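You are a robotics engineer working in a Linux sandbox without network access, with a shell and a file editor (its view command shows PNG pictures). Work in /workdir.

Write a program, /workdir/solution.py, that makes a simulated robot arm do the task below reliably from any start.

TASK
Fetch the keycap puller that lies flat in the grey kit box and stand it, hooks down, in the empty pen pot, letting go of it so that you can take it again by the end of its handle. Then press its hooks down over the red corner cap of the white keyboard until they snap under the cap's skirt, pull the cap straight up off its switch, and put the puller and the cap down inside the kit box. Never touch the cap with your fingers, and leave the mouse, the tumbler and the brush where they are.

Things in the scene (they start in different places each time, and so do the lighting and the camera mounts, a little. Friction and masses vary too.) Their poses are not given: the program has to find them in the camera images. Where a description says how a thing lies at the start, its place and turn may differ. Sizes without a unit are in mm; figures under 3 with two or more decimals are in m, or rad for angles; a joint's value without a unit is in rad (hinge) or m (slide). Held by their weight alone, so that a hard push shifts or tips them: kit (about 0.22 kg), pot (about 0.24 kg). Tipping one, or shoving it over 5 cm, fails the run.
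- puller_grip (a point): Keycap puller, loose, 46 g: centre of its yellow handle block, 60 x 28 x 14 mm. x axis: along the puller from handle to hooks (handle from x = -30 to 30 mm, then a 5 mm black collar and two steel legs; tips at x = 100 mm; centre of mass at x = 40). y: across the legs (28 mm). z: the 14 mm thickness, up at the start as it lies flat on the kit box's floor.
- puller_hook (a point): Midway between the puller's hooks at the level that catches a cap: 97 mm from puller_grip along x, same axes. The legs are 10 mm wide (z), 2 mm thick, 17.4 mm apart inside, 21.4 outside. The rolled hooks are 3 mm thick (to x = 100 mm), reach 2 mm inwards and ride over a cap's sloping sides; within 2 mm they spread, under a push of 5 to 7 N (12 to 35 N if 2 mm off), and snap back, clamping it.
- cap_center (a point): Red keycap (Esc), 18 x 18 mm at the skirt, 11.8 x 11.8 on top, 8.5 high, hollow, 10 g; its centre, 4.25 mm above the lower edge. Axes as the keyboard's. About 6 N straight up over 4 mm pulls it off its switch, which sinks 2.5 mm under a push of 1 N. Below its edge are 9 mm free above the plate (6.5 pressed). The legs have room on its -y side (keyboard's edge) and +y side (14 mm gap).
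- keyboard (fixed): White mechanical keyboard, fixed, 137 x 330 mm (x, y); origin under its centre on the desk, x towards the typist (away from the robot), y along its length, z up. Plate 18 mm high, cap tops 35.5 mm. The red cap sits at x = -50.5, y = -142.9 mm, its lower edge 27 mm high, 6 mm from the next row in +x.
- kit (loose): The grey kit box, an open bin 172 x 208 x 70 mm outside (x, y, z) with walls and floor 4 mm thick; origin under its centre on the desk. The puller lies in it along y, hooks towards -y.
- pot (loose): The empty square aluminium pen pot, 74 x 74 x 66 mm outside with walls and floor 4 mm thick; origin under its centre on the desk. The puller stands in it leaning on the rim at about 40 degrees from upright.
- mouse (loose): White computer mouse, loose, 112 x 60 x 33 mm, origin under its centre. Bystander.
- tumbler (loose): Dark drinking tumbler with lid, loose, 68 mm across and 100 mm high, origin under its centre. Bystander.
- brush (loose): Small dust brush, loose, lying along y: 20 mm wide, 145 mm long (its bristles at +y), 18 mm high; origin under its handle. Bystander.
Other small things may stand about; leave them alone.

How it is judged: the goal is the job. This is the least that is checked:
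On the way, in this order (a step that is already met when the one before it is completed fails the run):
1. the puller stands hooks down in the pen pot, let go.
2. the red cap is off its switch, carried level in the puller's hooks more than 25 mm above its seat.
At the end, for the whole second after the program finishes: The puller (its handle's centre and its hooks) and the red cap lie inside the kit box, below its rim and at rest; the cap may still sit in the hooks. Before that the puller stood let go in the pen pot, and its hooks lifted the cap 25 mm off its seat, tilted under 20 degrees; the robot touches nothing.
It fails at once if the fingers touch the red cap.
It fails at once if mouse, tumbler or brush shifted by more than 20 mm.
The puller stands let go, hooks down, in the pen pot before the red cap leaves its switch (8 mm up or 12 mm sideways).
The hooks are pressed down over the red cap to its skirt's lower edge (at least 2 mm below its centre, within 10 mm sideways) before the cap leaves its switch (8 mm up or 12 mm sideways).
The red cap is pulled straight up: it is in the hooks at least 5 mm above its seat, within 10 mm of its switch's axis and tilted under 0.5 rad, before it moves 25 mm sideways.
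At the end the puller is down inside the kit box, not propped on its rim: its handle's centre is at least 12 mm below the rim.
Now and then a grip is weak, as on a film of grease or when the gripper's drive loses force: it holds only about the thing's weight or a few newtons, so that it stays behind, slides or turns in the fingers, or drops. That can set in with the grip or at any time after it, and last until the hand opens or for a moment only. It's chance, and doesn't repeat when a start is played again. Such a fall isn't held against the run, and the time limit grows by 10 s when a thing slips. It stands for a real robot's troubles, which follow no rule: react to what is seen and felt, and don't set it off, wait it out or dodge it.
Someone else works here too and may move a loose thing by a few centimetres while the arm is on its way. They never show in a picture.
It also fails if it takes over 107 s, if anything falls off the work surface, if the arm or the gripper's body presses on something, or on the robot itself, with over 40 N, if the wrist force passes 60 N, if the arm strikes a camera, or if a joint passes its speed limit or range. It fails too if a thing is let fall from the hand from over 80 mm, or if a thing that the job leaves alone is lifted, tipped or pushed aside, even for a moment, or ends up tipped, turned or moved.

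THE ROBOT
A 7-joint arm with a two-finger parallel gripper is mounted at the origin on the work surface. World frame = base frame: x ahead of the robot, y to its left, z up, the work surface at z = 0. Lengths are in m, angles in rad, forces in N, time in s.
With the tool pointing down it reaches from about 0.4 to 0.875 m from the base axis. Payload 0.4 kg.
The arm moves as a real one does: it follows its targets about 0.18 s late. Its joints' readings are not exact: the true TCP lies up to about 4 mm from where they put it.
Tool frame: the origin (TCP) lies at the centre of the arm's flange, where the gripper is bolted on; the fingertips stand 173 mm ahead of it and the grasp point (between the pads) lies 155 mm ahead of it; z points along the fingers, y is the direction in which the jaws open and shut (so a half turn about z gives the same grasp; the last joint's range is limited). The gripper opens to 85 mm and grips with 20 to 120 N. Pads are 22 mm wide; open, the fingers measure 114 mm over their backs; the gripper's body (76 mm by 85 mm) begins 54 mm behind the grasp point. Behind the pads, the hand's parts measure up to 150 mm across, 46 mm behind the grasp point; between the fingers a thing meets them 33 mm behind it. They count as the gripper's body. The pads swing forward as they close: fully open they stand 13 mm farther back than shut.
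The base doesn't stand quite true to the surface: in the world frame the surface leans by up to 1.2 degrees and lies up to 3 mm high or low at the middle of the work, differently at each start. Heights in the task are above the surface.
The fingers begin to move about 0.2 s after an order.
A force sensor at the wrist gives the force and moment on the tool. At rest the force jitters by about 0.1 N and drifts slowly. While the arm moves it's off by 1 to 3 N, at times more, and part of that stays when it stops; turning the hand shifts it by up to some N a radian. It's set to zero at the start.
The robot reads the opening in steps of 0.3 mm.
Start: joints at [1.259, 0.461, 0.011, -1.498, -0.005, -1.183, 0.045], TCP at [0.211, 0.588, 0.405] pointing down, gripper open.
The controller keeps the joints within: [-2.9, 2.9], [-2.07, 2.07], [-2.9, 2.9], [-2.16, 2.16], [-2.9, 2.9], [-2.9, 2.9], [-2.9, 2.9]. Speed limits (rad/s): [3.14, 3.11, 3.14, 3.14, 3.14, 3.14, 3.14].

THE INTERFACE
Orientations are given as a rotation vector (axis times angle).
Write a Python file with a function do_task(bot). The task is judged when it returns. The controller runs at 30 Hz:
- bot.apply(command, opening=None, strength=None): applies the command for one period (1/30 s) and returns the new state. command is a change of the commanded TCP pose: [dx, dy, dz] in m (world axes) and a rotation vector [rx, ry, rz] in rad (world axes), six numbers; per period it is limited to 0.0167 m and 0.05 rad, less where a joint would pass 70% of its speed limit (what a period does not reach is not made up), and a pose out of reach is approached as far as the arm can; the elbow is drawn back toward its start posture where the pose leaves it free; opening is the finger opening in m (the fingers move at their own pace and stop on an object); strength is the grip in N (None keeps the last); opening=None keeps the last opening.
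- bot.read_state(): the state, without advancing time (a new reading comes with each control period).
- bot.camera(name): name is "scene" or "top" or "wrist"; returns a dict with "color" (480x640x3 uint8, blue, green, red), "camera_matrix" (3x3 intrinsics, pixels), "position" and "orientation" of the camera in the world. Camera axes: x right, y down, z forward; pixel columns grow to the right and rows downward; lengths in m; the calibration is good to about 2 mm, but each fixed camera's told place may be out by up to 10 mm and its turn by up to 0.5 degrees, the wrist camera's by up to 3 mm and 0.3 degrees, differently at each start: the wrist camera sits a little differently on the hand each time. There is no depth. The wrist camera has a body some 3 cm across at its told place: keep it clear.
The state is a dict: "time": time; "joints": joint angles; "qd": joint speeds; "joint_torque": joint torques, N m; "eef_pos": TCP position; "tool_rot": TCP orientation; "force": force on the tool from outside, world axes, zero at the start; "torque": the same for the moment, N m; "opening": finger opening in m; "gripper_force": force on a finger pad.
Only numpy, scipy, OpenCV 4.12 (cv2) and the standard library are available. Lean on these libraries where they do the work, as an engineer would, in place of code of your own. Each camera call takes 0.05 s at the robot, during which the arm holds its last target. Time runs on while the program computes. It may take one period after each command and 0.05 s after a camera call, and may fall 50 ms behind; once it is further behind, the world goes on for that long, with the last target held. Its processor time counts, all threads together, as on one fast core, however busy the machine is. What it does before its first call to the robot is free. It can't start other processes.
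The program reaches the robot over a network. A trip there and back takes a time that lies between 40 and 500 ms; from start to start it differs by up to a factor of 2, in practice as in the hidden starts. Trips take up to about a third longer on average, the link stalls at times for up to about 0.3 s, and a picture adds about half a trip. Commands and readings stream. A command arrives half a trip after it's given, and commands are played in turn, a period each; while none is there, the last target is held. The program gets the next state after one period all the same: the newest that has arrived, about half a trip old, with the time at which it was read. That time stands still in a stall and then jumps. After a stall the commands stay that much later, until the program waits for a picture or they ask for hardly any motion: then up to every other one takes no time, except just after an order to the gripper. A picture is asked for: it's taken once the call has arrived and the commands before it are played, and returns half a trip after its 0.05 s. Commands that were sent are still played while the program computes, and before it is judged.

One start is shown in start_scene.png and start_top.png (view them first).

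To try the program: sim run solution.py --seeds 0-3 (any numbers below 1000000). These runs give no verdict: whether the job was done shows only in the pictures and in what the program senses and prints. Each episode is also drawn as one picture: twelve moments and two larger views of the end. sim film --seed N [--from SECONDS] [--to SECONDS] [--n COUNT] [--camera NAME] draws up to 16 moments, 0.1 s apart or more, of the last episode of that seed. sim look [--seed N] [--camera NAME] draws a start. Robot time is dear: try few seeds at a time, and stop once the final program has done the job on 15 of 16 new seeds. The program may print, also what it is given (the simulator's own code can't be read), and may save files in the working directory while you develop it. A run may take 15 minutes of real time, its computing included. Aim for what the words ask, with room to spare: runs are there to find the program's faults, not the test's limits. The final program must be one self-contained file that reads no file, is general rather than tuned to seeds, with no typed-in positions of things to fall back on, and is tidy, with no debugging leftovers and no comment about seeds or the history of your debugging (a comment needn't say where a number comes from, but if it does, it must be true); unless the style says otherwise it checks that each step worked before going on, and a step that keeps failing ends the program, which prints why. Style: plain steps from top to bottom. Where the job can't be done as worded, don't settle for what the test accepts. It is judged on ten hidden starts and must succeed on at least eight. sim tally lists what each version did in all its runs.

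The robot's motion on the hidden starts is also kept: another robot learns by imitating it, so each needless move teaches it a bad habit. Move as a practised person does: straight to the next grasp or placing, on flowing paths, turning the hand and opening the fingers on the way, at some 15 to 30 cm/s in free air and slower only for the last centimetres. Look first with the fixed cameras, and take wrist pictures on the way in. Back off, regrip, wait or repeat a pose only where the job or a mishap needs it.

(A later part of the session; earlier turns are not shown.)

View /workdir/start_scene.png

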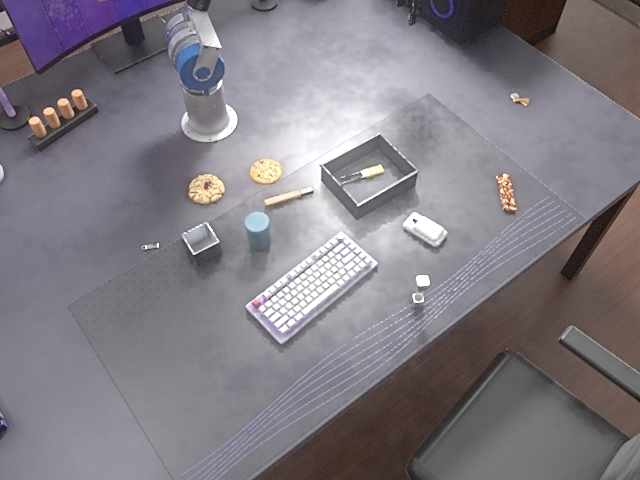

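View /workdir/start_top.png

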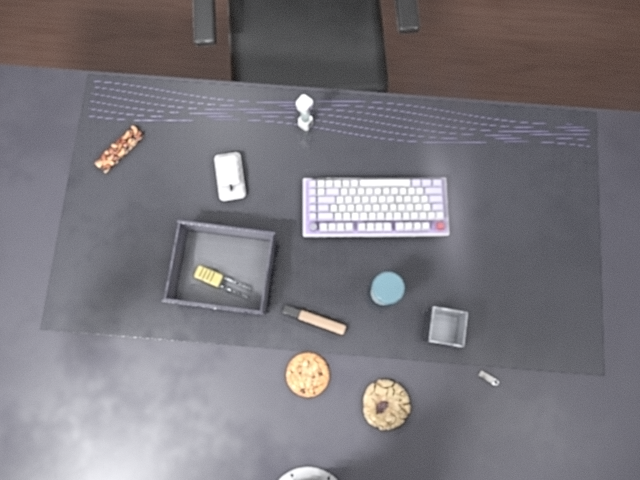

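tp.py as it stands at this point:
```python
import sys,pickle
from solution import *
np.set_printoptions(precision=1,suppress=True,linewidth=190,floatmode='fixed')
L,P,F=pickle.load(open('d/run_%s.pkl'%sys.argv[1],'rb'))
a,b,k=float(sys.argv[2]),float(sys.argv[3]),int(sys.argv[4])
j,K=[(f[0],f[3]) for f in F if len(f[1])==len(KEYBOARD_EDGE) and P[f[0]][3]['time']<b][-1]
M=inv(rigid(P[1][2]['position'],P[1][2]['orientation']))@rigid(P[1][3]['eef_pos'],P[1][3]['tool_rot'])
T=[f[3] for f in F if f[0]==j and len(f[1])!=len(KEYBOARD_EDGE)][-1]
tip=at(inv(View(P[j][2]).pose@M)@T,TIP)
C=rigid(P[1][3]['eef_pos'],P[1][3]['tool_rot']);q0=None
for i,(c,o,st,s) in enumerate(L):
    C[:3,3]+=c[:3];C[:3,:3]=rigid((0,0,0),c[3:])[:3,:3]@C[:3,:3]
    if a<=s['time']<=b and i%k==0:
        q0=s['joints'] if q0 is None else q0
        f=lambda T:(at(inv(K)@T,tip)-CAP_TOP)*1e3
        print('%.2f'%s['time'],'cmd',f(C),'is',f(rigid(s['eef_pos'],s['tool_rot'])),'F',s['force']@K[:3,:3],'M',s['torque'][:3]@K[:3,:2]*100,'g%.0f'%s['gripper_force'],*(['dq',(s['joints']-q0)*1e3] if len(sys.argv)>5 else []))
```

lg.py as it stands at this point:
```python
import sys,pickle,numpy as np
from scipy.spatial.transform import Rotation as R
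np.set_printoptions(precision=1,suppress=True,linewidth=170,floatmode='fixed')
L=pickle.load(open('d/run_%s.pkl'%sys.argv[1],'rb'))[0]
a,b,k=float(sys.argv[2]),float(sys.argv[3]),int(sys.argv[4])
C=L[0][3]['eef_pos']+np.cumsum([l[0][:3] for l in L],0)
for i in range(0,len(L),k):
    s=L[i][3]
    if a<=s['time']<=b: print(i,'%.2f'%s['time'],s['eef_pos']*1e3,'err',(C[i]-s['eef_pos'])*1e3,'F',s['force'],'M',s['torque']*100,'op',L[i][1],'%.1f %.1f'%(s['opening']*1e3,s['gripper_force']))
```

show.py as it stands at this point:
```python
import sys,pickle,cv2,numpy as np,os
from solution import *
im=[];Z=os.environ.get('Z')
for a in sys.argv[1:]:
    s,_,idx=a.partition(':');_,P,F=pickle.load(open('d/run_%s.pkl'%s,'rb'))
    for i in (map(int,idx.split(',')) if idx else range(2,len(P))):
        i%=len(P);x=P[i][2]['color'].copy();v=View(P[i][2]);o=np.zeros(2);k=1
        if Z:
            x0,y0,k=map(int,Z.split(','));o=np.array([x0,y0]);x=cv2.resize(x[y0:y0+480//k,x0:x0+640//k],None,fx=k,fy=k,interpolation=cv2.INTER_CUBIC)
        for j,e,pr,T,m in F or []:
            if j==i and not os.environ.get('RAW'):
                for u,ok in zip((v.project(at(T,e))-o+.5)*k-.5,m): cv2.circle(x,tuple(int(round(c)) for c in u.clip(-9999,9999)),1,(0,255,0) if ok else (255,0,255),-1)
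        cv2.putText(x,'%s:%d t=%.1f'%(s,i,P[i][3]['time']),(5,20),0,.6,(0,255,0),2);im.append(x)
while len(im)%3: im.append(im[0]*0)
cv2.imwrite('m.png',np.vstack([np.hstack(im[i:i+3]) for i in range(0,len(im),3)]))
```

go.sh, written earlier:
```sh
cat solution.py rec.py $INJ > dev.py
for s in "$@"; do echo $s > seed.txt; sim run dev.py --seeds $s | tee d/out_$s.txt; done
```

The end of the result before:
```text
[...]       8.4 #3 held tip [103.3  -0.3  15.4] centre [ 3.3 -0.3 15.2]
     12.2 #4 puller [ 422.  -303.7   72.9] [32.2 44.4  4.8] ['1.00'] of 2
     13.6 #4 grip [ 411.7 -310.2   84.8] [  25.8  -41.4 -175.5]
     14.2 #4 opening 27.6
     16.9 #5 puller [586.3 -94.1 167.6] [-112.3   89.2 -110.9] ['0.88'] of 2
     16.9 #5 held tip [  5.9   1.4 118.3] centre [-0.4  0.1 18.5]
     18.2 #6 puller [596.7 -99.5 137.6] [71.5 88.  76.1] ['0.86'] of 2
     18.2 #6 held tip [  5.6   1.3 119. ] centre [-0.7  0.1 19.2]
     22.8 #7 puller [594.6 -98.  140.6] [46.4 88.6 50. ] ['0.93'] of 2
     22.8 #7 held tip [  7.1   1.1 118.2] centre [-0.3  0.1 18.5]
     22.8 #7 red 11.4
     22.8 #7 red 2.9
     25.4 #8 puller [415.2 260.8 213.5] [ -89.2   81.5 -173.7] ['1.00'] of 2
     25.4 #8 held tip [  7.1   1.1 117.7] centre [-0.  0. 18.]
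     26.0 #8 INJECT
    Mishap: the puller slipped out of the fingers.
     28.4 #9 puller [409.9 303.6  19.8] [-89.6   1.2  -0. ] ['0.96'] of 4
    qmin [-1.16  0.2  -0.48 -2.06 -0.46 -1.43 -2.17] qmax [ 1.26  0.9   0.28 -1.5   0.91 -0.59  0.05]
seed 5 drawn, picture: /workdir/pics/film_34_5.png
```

```bash
cd /workdir; grep -h -e Done -e Giving d/out_2.txt d/out_5.txt; F='grep -v -e #.*box -e kbd -e qmin -e opening'; echo "2 9.6 0.036 0.45" > inj.txt; INJ=inj.py bash go.sh 6 | $F; echo "2 6.3 0.0283 30" > inj.txt; INJ=inj.py bash go.sh 7| $F; echo "1 1.6 0.0280 30" > inj.txt; INJ=inj.py bash go.sh 9| $F
```

View /workdir/pics/film_33_2.png

```text
    Done: the puller and the red cap lie in the kit box.
    Done: the puller and the red cap lie in the kit box.
seed 6: ran (76.55 s, 15.07 s of it while the program computed)
  peaks (forces smoothed over 0.04 s; joint_speed as a share of its limit): {'wrist_N': 12.15, 'joint_speed': 0.44}
  printed:
      3.2 #2 puller [564.6 293.   18.4] [-72.    2.7  -0.5] ['1.00'] of 2
      4.6 #2 grip [566.4 287.7  30.7] [ 108.    -2.7 -179.5]
      8.7 #3 pot [ 562. -342.    1.] [-2.1  0.   0. ] m 1.00
      8.8 #3 puller [ 559.6 -374.5  220. ] [-93.4  -2.   -1.6] ['0.98'] of 2
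      8.8 #3 held tip [-94.8  -1.1   9.4] centre [ 5.1 -0.5 13. ]
     12.6 #4 puller [ 566.4 -304.5   86. ] [-93.5  47.4  -1.4] ['1.00'] of 2
     14.4 #4 grip [ 567.2 -293.    98.5] [  88.5   46.6 -178.6]
     18.1 #5 puller [ 580.4 -223.3  170.9] [49.1 89.4 50.6] ['0.84'] of 2
     18.1 #5 held tip [ 13.    0.6 115. ] centre [ 5.9 -0.  15.2]
     19.3 #6 puller [ 576.5 -225.8  142.2] [76.9 88.8 79.3] ['0.84'] of 2
     19.3 #6 held tip [ 13.3   0.7 115.6] centre [ 5.7 -0.2 15.9]
     23.9 #7 puller [ 577.2 -226.6  147. ] [-3.5 88.7 -2. ] ['0.93'] of 2
     23.9 #7 held tip [ 14.7   0.6 116.2] centre [ 5.5  0.2 16.7]
     23.9 #7 red 5.9
     23.9 #7 red 1.4
     25.1 #7 INJECT
    Mishap: the puller slipped out of the fingers.
     27.2 #8 puller None [] of 4
     27.8 #8 puller None [] of 22
     29.4 #10 puller None [] of 4
     30.1 #10 puller None [] of 22
     34.1 #11 puller None [] of 4
     34.7 #11 puller None [] of 22
    Mishap: the puller stays on its edge.
     35.8 #12 puller None [] of 4
     36.5 #12 puller None [] of 22
     37.8 #14 puller None [] of 4
     38.5 #14 puller None [] of 22
     42.5 #15 puller None [] of 4
     43.2 #15 puller None [] of 22
    Mishap: the puller stays on its edge.
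     44.4 #16 puller None [] of 4
     45.1 #16 puller None [] of 22
     46.4 #18 puller None [] of 4
     47.0 #18 puller None [] of 22
     51.0 #19 puller None [] of 4
     51.6 #19 puller None [] of 22
    Mishap: the puller stays on its edge.
     52.7 #20 puller None [] of 4
     53.4 #20 puller None [] of 22
     54.7 #22 puller None [] of 4
     55.3 #22 puller None [] of 22
     59.2 #23 puller None [] of 0
     59.8 #23 puller None [] of 18
     60.8 #24 puller None [] of 4
     61.5 #24 puller None [] of 22
    Mishap: the puller stays on its edge.
     62.6 #25 puller None [] of 4
     63.2 #25 puller None [] of 22
     64.3 #27 puller None [] of 4
     65.0 #27 puller None [] of 22
     66.1 #29 puller None [] of 4
     66.8 #29 puller None [] of 22
     68.1 #31 puller None [] of 4
     68.5 #31 puller None [] of 18
     69.7 #32 puller None [] of 4
     70.4 #32 puller None [] of 22
     74.4 #33 puller None [] of 4
     75.1 #33 puller None [] of 22
    Mishap: the puller stays on its edge.
    Giving up: too many mishaps.
seed 6 drawn, picture: /workdir/pics/film_35_6.png
seed 7: ran (36.83 s, 0.85 s of it while the program computed)
  peaks (forces smoothed over 0.04 s; joint_speed as a share of its limit): {'wrist_N': 32.27, 'joint_speed': 0.44}
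  printed:
      3.1 #2 puller [390.1 215.2  16.4] [42.2  1.5  0. ] ['1.00'] of 2
      4.5 #2 grip [387.4 212.8  29. ] [  42.2    1.5 -180. ]
      8.1 #3 pot [ 530.  -254.9   -3.9] [17. -0. -0.] m 0.90
      8.2 #3 puller [ 512.8 -272.3  215. ] [58.9 22.1  0.4] ['1.00'] of 2
      8.2 #3 held tip [104.1  -0.6  14.9] centre [ 4.1 -2.  14.3]
     12.1 #4 puller [ 512.2 -285.8   78.3] [62.9 45.   5. ] ['1.00'] of 2
     13.4 #4 grip [ 506.8 -296.5   90.3] [  56.4  -40.8 -175.4]
     16.8 #5 puller [585.7 -74.4 167.4] [-56.5  88.2 -54.2] ['0.93'] of 2
     16.8 #5 held tip [  5.8   0.8 118.6] centre [-2.6 -1.4 18.9]
     18.0 #6 puller [594.3 -75.6 146.2] [175.7  88.4 179.6] ['0.89'] of 2
     18.0 #6 held tip [  4.7   1.1 115.1] centre [-1.2 -1.9 15.3]
     20.4 #6 INJECT
     22.8 #7 puller [594.8 -75.2 125.3] [119.6  89.6 125. ] ['1.00'] of 2
     22.8 #7 held tip [  7.3   0.7 136.6] centre [-0.7 -1.9 36.9]
    The fingers slid along the handle: gripping again.
     23.7 #7 grip [594.9 -75.4 142.3] [  -5.4    4.3 -179.5]
     28.0 #8 puller [592.9 -72.1 144.3] [-126.6   89.1 -122.4] ['0.93'] of 2
     28.0 #8 held tip [  7.   -0.4 119.4] centre [ 0.6 -2.2 19.6]
     28.0 #8 red 8.3
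     28.0 #8 red 11.0
     30.4 #9 puller [416.2 259.9 208.1] [-97.5  82.2 177.9] ['0.91'] of 2
     30.5 #9 held tip [  7.8  -0.7 122.3] centre [-0.4 -2.1 22.7]
     34.8 #10 puller [417.7 283.3  18.7] [-95.   -0.5   0.3] ['1.00'] of 4
    Giving up: the puller lies in the kit box, but the cap is not seen there.
seed 7 drawn, picture: /workdir/pics/film_36_7.png
seed 9: ran (31.0 s, 5.94 s of it while the program computed)
  peaks (forces smoothed over 0.04 s; joint_speed as a share of its limit): {'wrist_N': 1.77, 'joint_speed': 0.4}
  printed:
      2.9 #2 puller [512.3 412.3   9.7] [-98.3  -1.5  -0. ] ['1.00'] of 4
      4.2 #2 grip [512.9 416.6  22.1] [  81.7    1.5 -180. ]
      5.8 #2 INJECT
      9.1 #3 pot [ 434.1 -427.     3.3] [ 8.4 -0.   0. ] m 1.00
      9.5 #3 puller None [] of 20
      9.5 #3 held tip [-104.    -0.    12.5] centre [-4.  -0.  12.5]
     11.0 #4 puller None [] of 20
     11.0 #4 held tip [-104.    -0.    12.5] centre [-4.  -0.  12.5]
    Mishap: the puller is not seen in the fingers.
     12.7 #6 pot [ 433.8 -427.     3.8] [8.4 0.  0. ] m 0.98
     13.2 #6 puller None [] of 20
     13.2 #6 held tip [-104.    -0.    12.5] centre [-4.  -0.  12.5]
     14.6 #7 puller None [] of 20
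     14.6 #7 held tip [-104.    -0.    12.5] centre [-4.  -0.  12.5]
    Mishap: the puller is not seen in the fingers.
     16.8 #9 pot [ 434.  -427.5    3. ] [ 8.3  0.  -0. ] m 1.00
     17.3 #9 puller None [] of 20
     17.3 #9 held tip [-104.    -0.    12.5] centre [-4.  -0.  12.5]
     18.8 #10 puller None [] of 20
     18.8 #10 held tip [-104.    -0.    12.5] centre [-4.  -0.  12.5]
    Mishap: the puller is not seen in the fingers.
     20.5 #12 pot [ 434.  -427.6    2.9] [ 8.4 -0.  -0. ] m 1.00
     20.9 #12 puller None [] of 20
     20.9 #12 held tip [-104.    -0.    12.5] centre [-4.  -0.  12.5]
     22.4 #13 puller None [] of 20
     22.4 #13 held tip [-104.    -0.    12.5] centre [-4.  -0.  12.5]
    Mishap: the puller is not seen in the fingers.
     24.1 #15 pot [ 434.  -427.6    2.8] [ 8.3 -0.  -0. ] m 1.00
     24.6 #15 puller None [] of 20
     24.6 #15 held tip [-104.    -0.    12.5] centre [-4.  -0.  12.5]
     26.1 #16 puller None [] of 20
     26.1 #16 held tip [-104.    -0.    12.5] centre [-4.  -0.  12.5]
    Mishap: the puller is not seen in the fingers.
     27.8 #18 pot [ 434.  -427.6    2.6] [ 8.3 -0.  -0. ] m 1.00
     28.2 #18 puller None [] of 20
     28.2 #18 held tip [-104.    -0.    12.5] centre [-4.  -0.  12.5]
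     29.6 #19 puller None [] of 20
     29.6 #19 held tip [-104.    -0.    12.5] centre [-4.  -0.  12.5]
    Mishap: the puller is not seen in the fingers.
    Giving up: too many mishaps.
seed 9 drawn, picture: /workdir/pics/film_37_9.png
```

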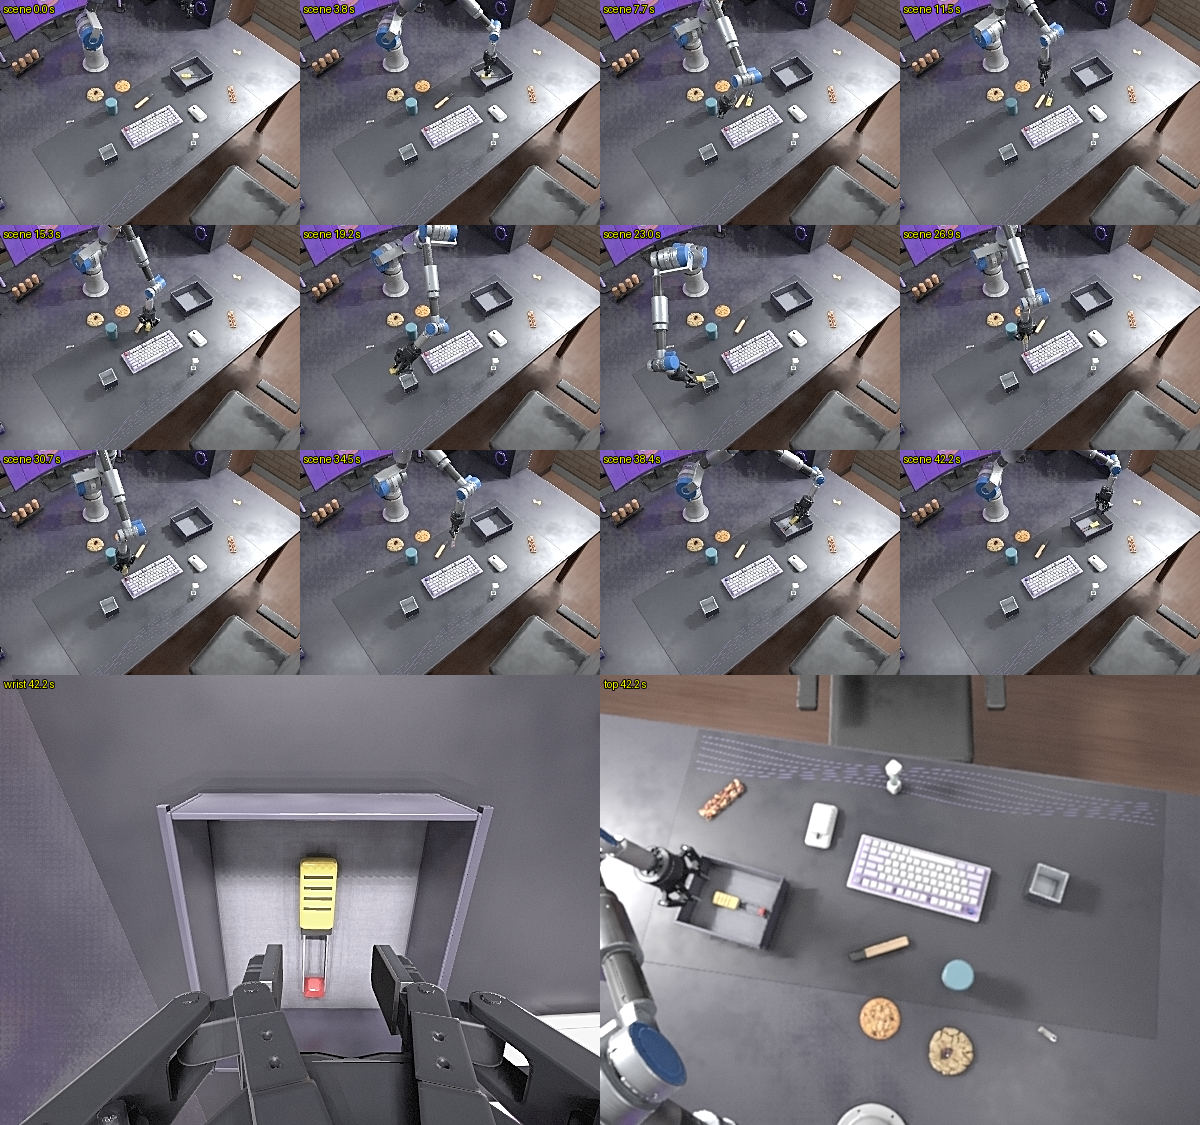

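```bash
cd /workdir; for s in 6 7 9; do cp d/run_$s.pkl keep/c$s.pkl; done; python3 tp.py 7 18 27.9 6; python3 lg.py 6 31 33.2 5; python3 show.py 6:8,10,11 7:6,7,8 9:3,5 6:9
```

View /workdir/m.png

```text
18.13 cmd [1.2 0.9 2.2] is [1.8 1.9 3.8] F [-0.3 -2.2 -0.6] M [-8.5 -5.7] g32
18.33 cmd [ 1.3  0.7 -0.6] is [2.3 1.3 3.8] F [-0.6 -2.2 -0.6] M [-8.2 -5.5] g32
18.53 cmd [ 1.0  0.7 -3.4] is [4.2 1.0 3.5] F [ 0.1 -1.9 -0.1] M [-7.9 -7.7] g32
18.73 cmd [ 0.5  0.8 -6.2] is [3.0 0.8 0.2] F [-0.2 -2.1 -0.5] M [-7.4 -5.4] g32
18.93 cmd [ 0.5  0.9 -9.0] is [ 1.6  0.9 -3.6] F [-0.3 -1.9  0.3] M [-7.6 -5.9] g32
19.12 cmd [  0.7   1.0 -11.8] is [ 1.2  0.9 -6.5] F [ 0.8 -2.4 -0.4] M [-8.7 -6.0] g32
19.33 cmd [  1.0   1.0 -14.6] is [ 1.3  0.9 -9.3] F [ 0.2 -2.4  1.0] M [-7.4 -0.6] g33
19.53 cmd [  1.2   1.1 -17.4] is [  1.5   1.0 -12.2] F [-0.3 -1.9 -0.0] M [-12.4  -4.9] g32
19.73 cmd [  1.5   1.0 -20.2] is [  1.3   1.2 -15.5] F [ 0.2 -2.2 -0.5] M [-9.3 -5.9] g32
19.93 cmd [  1.6   1.0 -21.5] is [  1.7   1.2 -18.1] F [-0.2 -1.9 -0.3] M [-8.6 -5.2] g32
20.12 cmd [  1.6   1.1 -20.7] is [  2.5   0.8 -18.9] F [-0.9 -1.6  9.7] M [ 8.1 31.7] g33
20.33 cmd [  1.4   1.3 -19.1] is [  2.8   0.7 -19.0] F [-1.0 -1.6 11.4] M [ 9.8 43.0] g33
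20.52 cmd [  1.2   1.5 -17.5] is [  3.0   0.7 -19.0] F [-1.1 -1.8 12.3] M [ 9.8 47.6] g33
20.73 cmd [  1.0   1.7 -15.9] is [  2.3   0.9 -19.1] F [-1.0 -2.1  6.7] M [-13.3  16.8] g11
20.93 cmd [  1.0   1.6 -14.3] is [  1.6   1.0 -19.1] F [-0.3 -2.5  5.2] M [-15.7   4.6] g7
21.13 cmd [  1.4   1.5 -12.7] is [  0.4   1.4 -18.8] F [ 0.1 -2.3 -0.7] M [-19.8  -9.3] g6
21.32 cmd [  2.0   1.3 -11.1] is [  0.2   1.6 -15.5] F [-0.2 -2.3 -0.7] M [-23.4  -6.2] g7
21.52 cmd [ 2.7  1.2 -9.5] is [ -0.3   1.6 -12.9] F [-0.1 -2.8 -0.5] M [-22.8  -7.5] g7
21.73 cmd [ 3.4  1.0 -7.9] is [  0.4   1.6 -11.4] F [-0.3 -3.0 -5.5] M [-26.9 -10.2] g7
21.93 cmd [ 3.8  0.8 -4.7] is [ 2.5  1.2 -8.7] F [-0.8 -2.4 -4.0] M [-28.7   0.9] g7
22.13 cmd [3.3 0.7 0.1] is [ 5.0  1.4 -4.9] F [-0.1 -2.3 -0.7] M [-8.9 -5.8] g0
22.33 cmd [2.5 0.7 4.9] is [ 4.4  0.9 -1.2] F [-0.0 -2.4  0.1] M [-8.5 -6.1] g0
22.84 cmd [2.5 0.7 4.9] is [3.1 0.8 5.7] F [ 0.2 -1.9 -0.1] M [-7.3 -5.3] g0
23.02 cmd [2.5 0.7 4.9] is [3.1 0.8 5.7] F [-0.1 -2.0 -0.3] M [-7.4 -5.6] g0
23.24 cmd [2.4 0.7 3.9] is [3.1 0.8 5.7] F [ 0.0 -1.9 -0.1] M [-7.5 -5.9] g0
23.43 cmd [ 1.5  0.6 -7.3] is [3.2 0.8 5.7] F [-0.0 -1.9 -0.2] M [-7.0 -4.8] g0
23.64 cmd [  1.0   0.5 -14.8] is [ 5.8 -1.4  2.9] F [-0.1 -3.1  0.6] M [-10.1  -5.0] g0
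23.84 cmd [  0.9   0.5 -15.0] is [ 3.9  2.0 -7.1] F [-1.0 -1.6 -0.0] M [-4.7 -3.6] g0
24.04 cmd [  0.9   0.5 -13.8] is [  2.1   1.2 -12.8] F [-0.3 -2.4 -0.6] M [-6.4 -2.6] g0
24.23 cmd [  0.9   0.5 -12.0] is [  1.8   0.4 -13.4] F [-0.1 -2.1  2.1] M [-5.8 -1.8] g36
24.43 cmd [ -0.0   0.4 -14.7] is [  1.3   0.4 -13.4] F [ 0.2 -2.6  1.2] M [-10.3 -14.3] g36
24.64 cmd [ -0.7   0.2 -17.5] is [  0.8   0.4 -13.4] F [ 0.2 -2.3  1.0] M [ -7.7 -13.1] g36
24.83 cmd [ -1.4   0.3 -20.2] is [  1.4   0.0 -13.7] F [-1.0 -1.5 12.4] M [15.1 35.9] g37
25.04 cmd [ -1.6   0.3 -20.6] is [  2.2  -0.4 -13.9] F [-2.6 -1.2 23.8] M [32.4 99.2] g38
25.24 cmd [ -2.4   0.8 -19.3] is [  2.7  -0.6 -14.0] F [-3.3 -0.7 29.5] M [ 41.0 134.8] g39
25.44 cmd [ -3.3   1.3 -17.7] is [  2.6  -0.5 -14.0] F [-3.1 -0.7 31.4] M [ 38.5 133.8] g39
25.64 cmd [ -4.2   1.8 -16.1] is [  2.0  -0.2 -14.0] F [-2.2 -1.3 28.2] M [26.6 96.2] g39
25.84 cmd [ -5.1   2.2 -14.5] is [  0.8   0.3 -13.9] F [-0.4 -1.7 20.5] M [ 7.7 22.4] g38
26.04 cmd [ -5.5   2.3 -12.9] is [ -0.4   0.7 -13.8] F [ 1.7 -2.3 13.2] M [ -8.8 -42.1] g37
26.24 cmd [ -5.6   2.2 -11.3] is [ -1.7   0.8 -13.7] F [ 1.2 -2.4  8.5] M [-15.3 -35.0] g36
26.44 cmd [-5.2  2.1 -9.7] is [ -3.7   0.8 -13.6] F [ 0.7 -2.5  4.2] M [-20.0 -26.7] g36
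26.64 cmd [-4.3  1.9 -8.1] is [ -6.6   1.5 -12.7] F [ 0.2 -3.3 -0.1] M [-32.1  -6.1] g35
26.84 cmd [-3.3  1.6 -6.5] is [ -7.3   1.7 -10.4] F [-0.3 -2.8 -0.9] M [-35.6  -8.1] g35
27.03 cmd [-2.3  1.3 -4.3] is [-5.3  1.8 -7.7] F [-0.3 -3.2 -1.1] M [-38.8  -2.1] g35
27.23 cmd [-1.4  1.1  0.5] is [-2.9  2.2 -5.2] F [ 0.5 -1.9 -0.7] M [-2.8 -5.1] g35
27.43 cmd [-0.9  1.1  5.3] is [-1.9  2.2 -1.7] F [-0.2 -2.7 -1.8] M [-29.1  -3.6] g35
27.64 cmd [-0.9  1.1  6.9] is [-0.7  1.9  3.7] F [-0.1 -2.1 -1.0] M [-4.4 -4.7] g35
780 31.01 [536.0 109.5 244.4] err [  0.5   0.2 -28.4] F [-0.6 -6.4 -0.4] M [-15.9   3.1  18.4] op None 56.0 0.0
785 31.18 [536.5 109.6 234.4] err [ -0.1   0.1 -34.9] F [-0.7 -6.2 -0.3] M [-14.8   2.6  18.5] op None 56.0 0.0
790 31.35 [536.6 109.8 219.6] err [ -0.2  -0.1 -31.1] F [-2.2 -4.8 -0.7] M [-14.8   3.8  17.7] op None 56.0 0.0
795 31.51 [536.5 109.7 203.5] err [ -0.0   0.0 -16.9] F [-2.0 -6.6 -0.6] M [-16.0   3.6  19.3] op None 56.0 0.0
800 31.68 [536.3 109.6 191.1] err [ 1.1  0.2 -4.0] F [-1.0 -5.0 -0.8] M [-15.9   2.0  18.4] op None 56.0 0.0
805 31.84 [536.4 109.7 187.5] err [6.3 0.6 1.7] F [-1.1 -5.6 -0.1] M [-16.4   3.0  18.3] op None 56.0 0.0
810 32.01 [536.6 109.7 187.3] err [13.7  1.2  4.9] F [-1.5 -5.1 -0.0] M [-14.9   3.8  17.5] op None 56.0 0.0
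815 32.17 [540.0 109.7 188.4] err [18.0  1.9  6.9] F [-1.5 -4.8 -0.4] M [-15.9   4.2  17.9] op None 56.0 0.0
820 32.34 [548.2 110.5 191.7] err [16.2  1.6 10.8] F [-1.5 -6.2  1.4] M [-14.9   4.6  18.6] op None 56.0 0.0
825 32.51 [556.2 111.3 195.0] err [10.1  1.0 28.4] F [-1.3 -5.7  0.1] M [-15.5   4.6  17.1] op None 56.0 0.0
830 32.67 [562.6 111.8 199.8] err [ 3.7  0.5 49.7] F [-0.3 -5.0 -0.2] M [-14.7   2.7  18.6] op None 56.0 0.0
835 32.84 [565.0 112.0 214.3] err [ 1.3  0.3 52.0] F [-1.7 -2.7  0.2] M [-14.7   3.6  17.7] op None 56.0 0.0
840 33.01 [566.6 112.4 242.9] err [-0.2 -0.1 25.7] F [-0.8 -3.8  1.0] M [-16.1   2.8  17.9] op None 56.0 0.0
845 33.17 [566.8 112.4 263.4] err [-4.9  1.5  8.2] F [-1.8 -5.3  0.9] M [-16.1   3.5  18.1] op None 56.0 0.0
```

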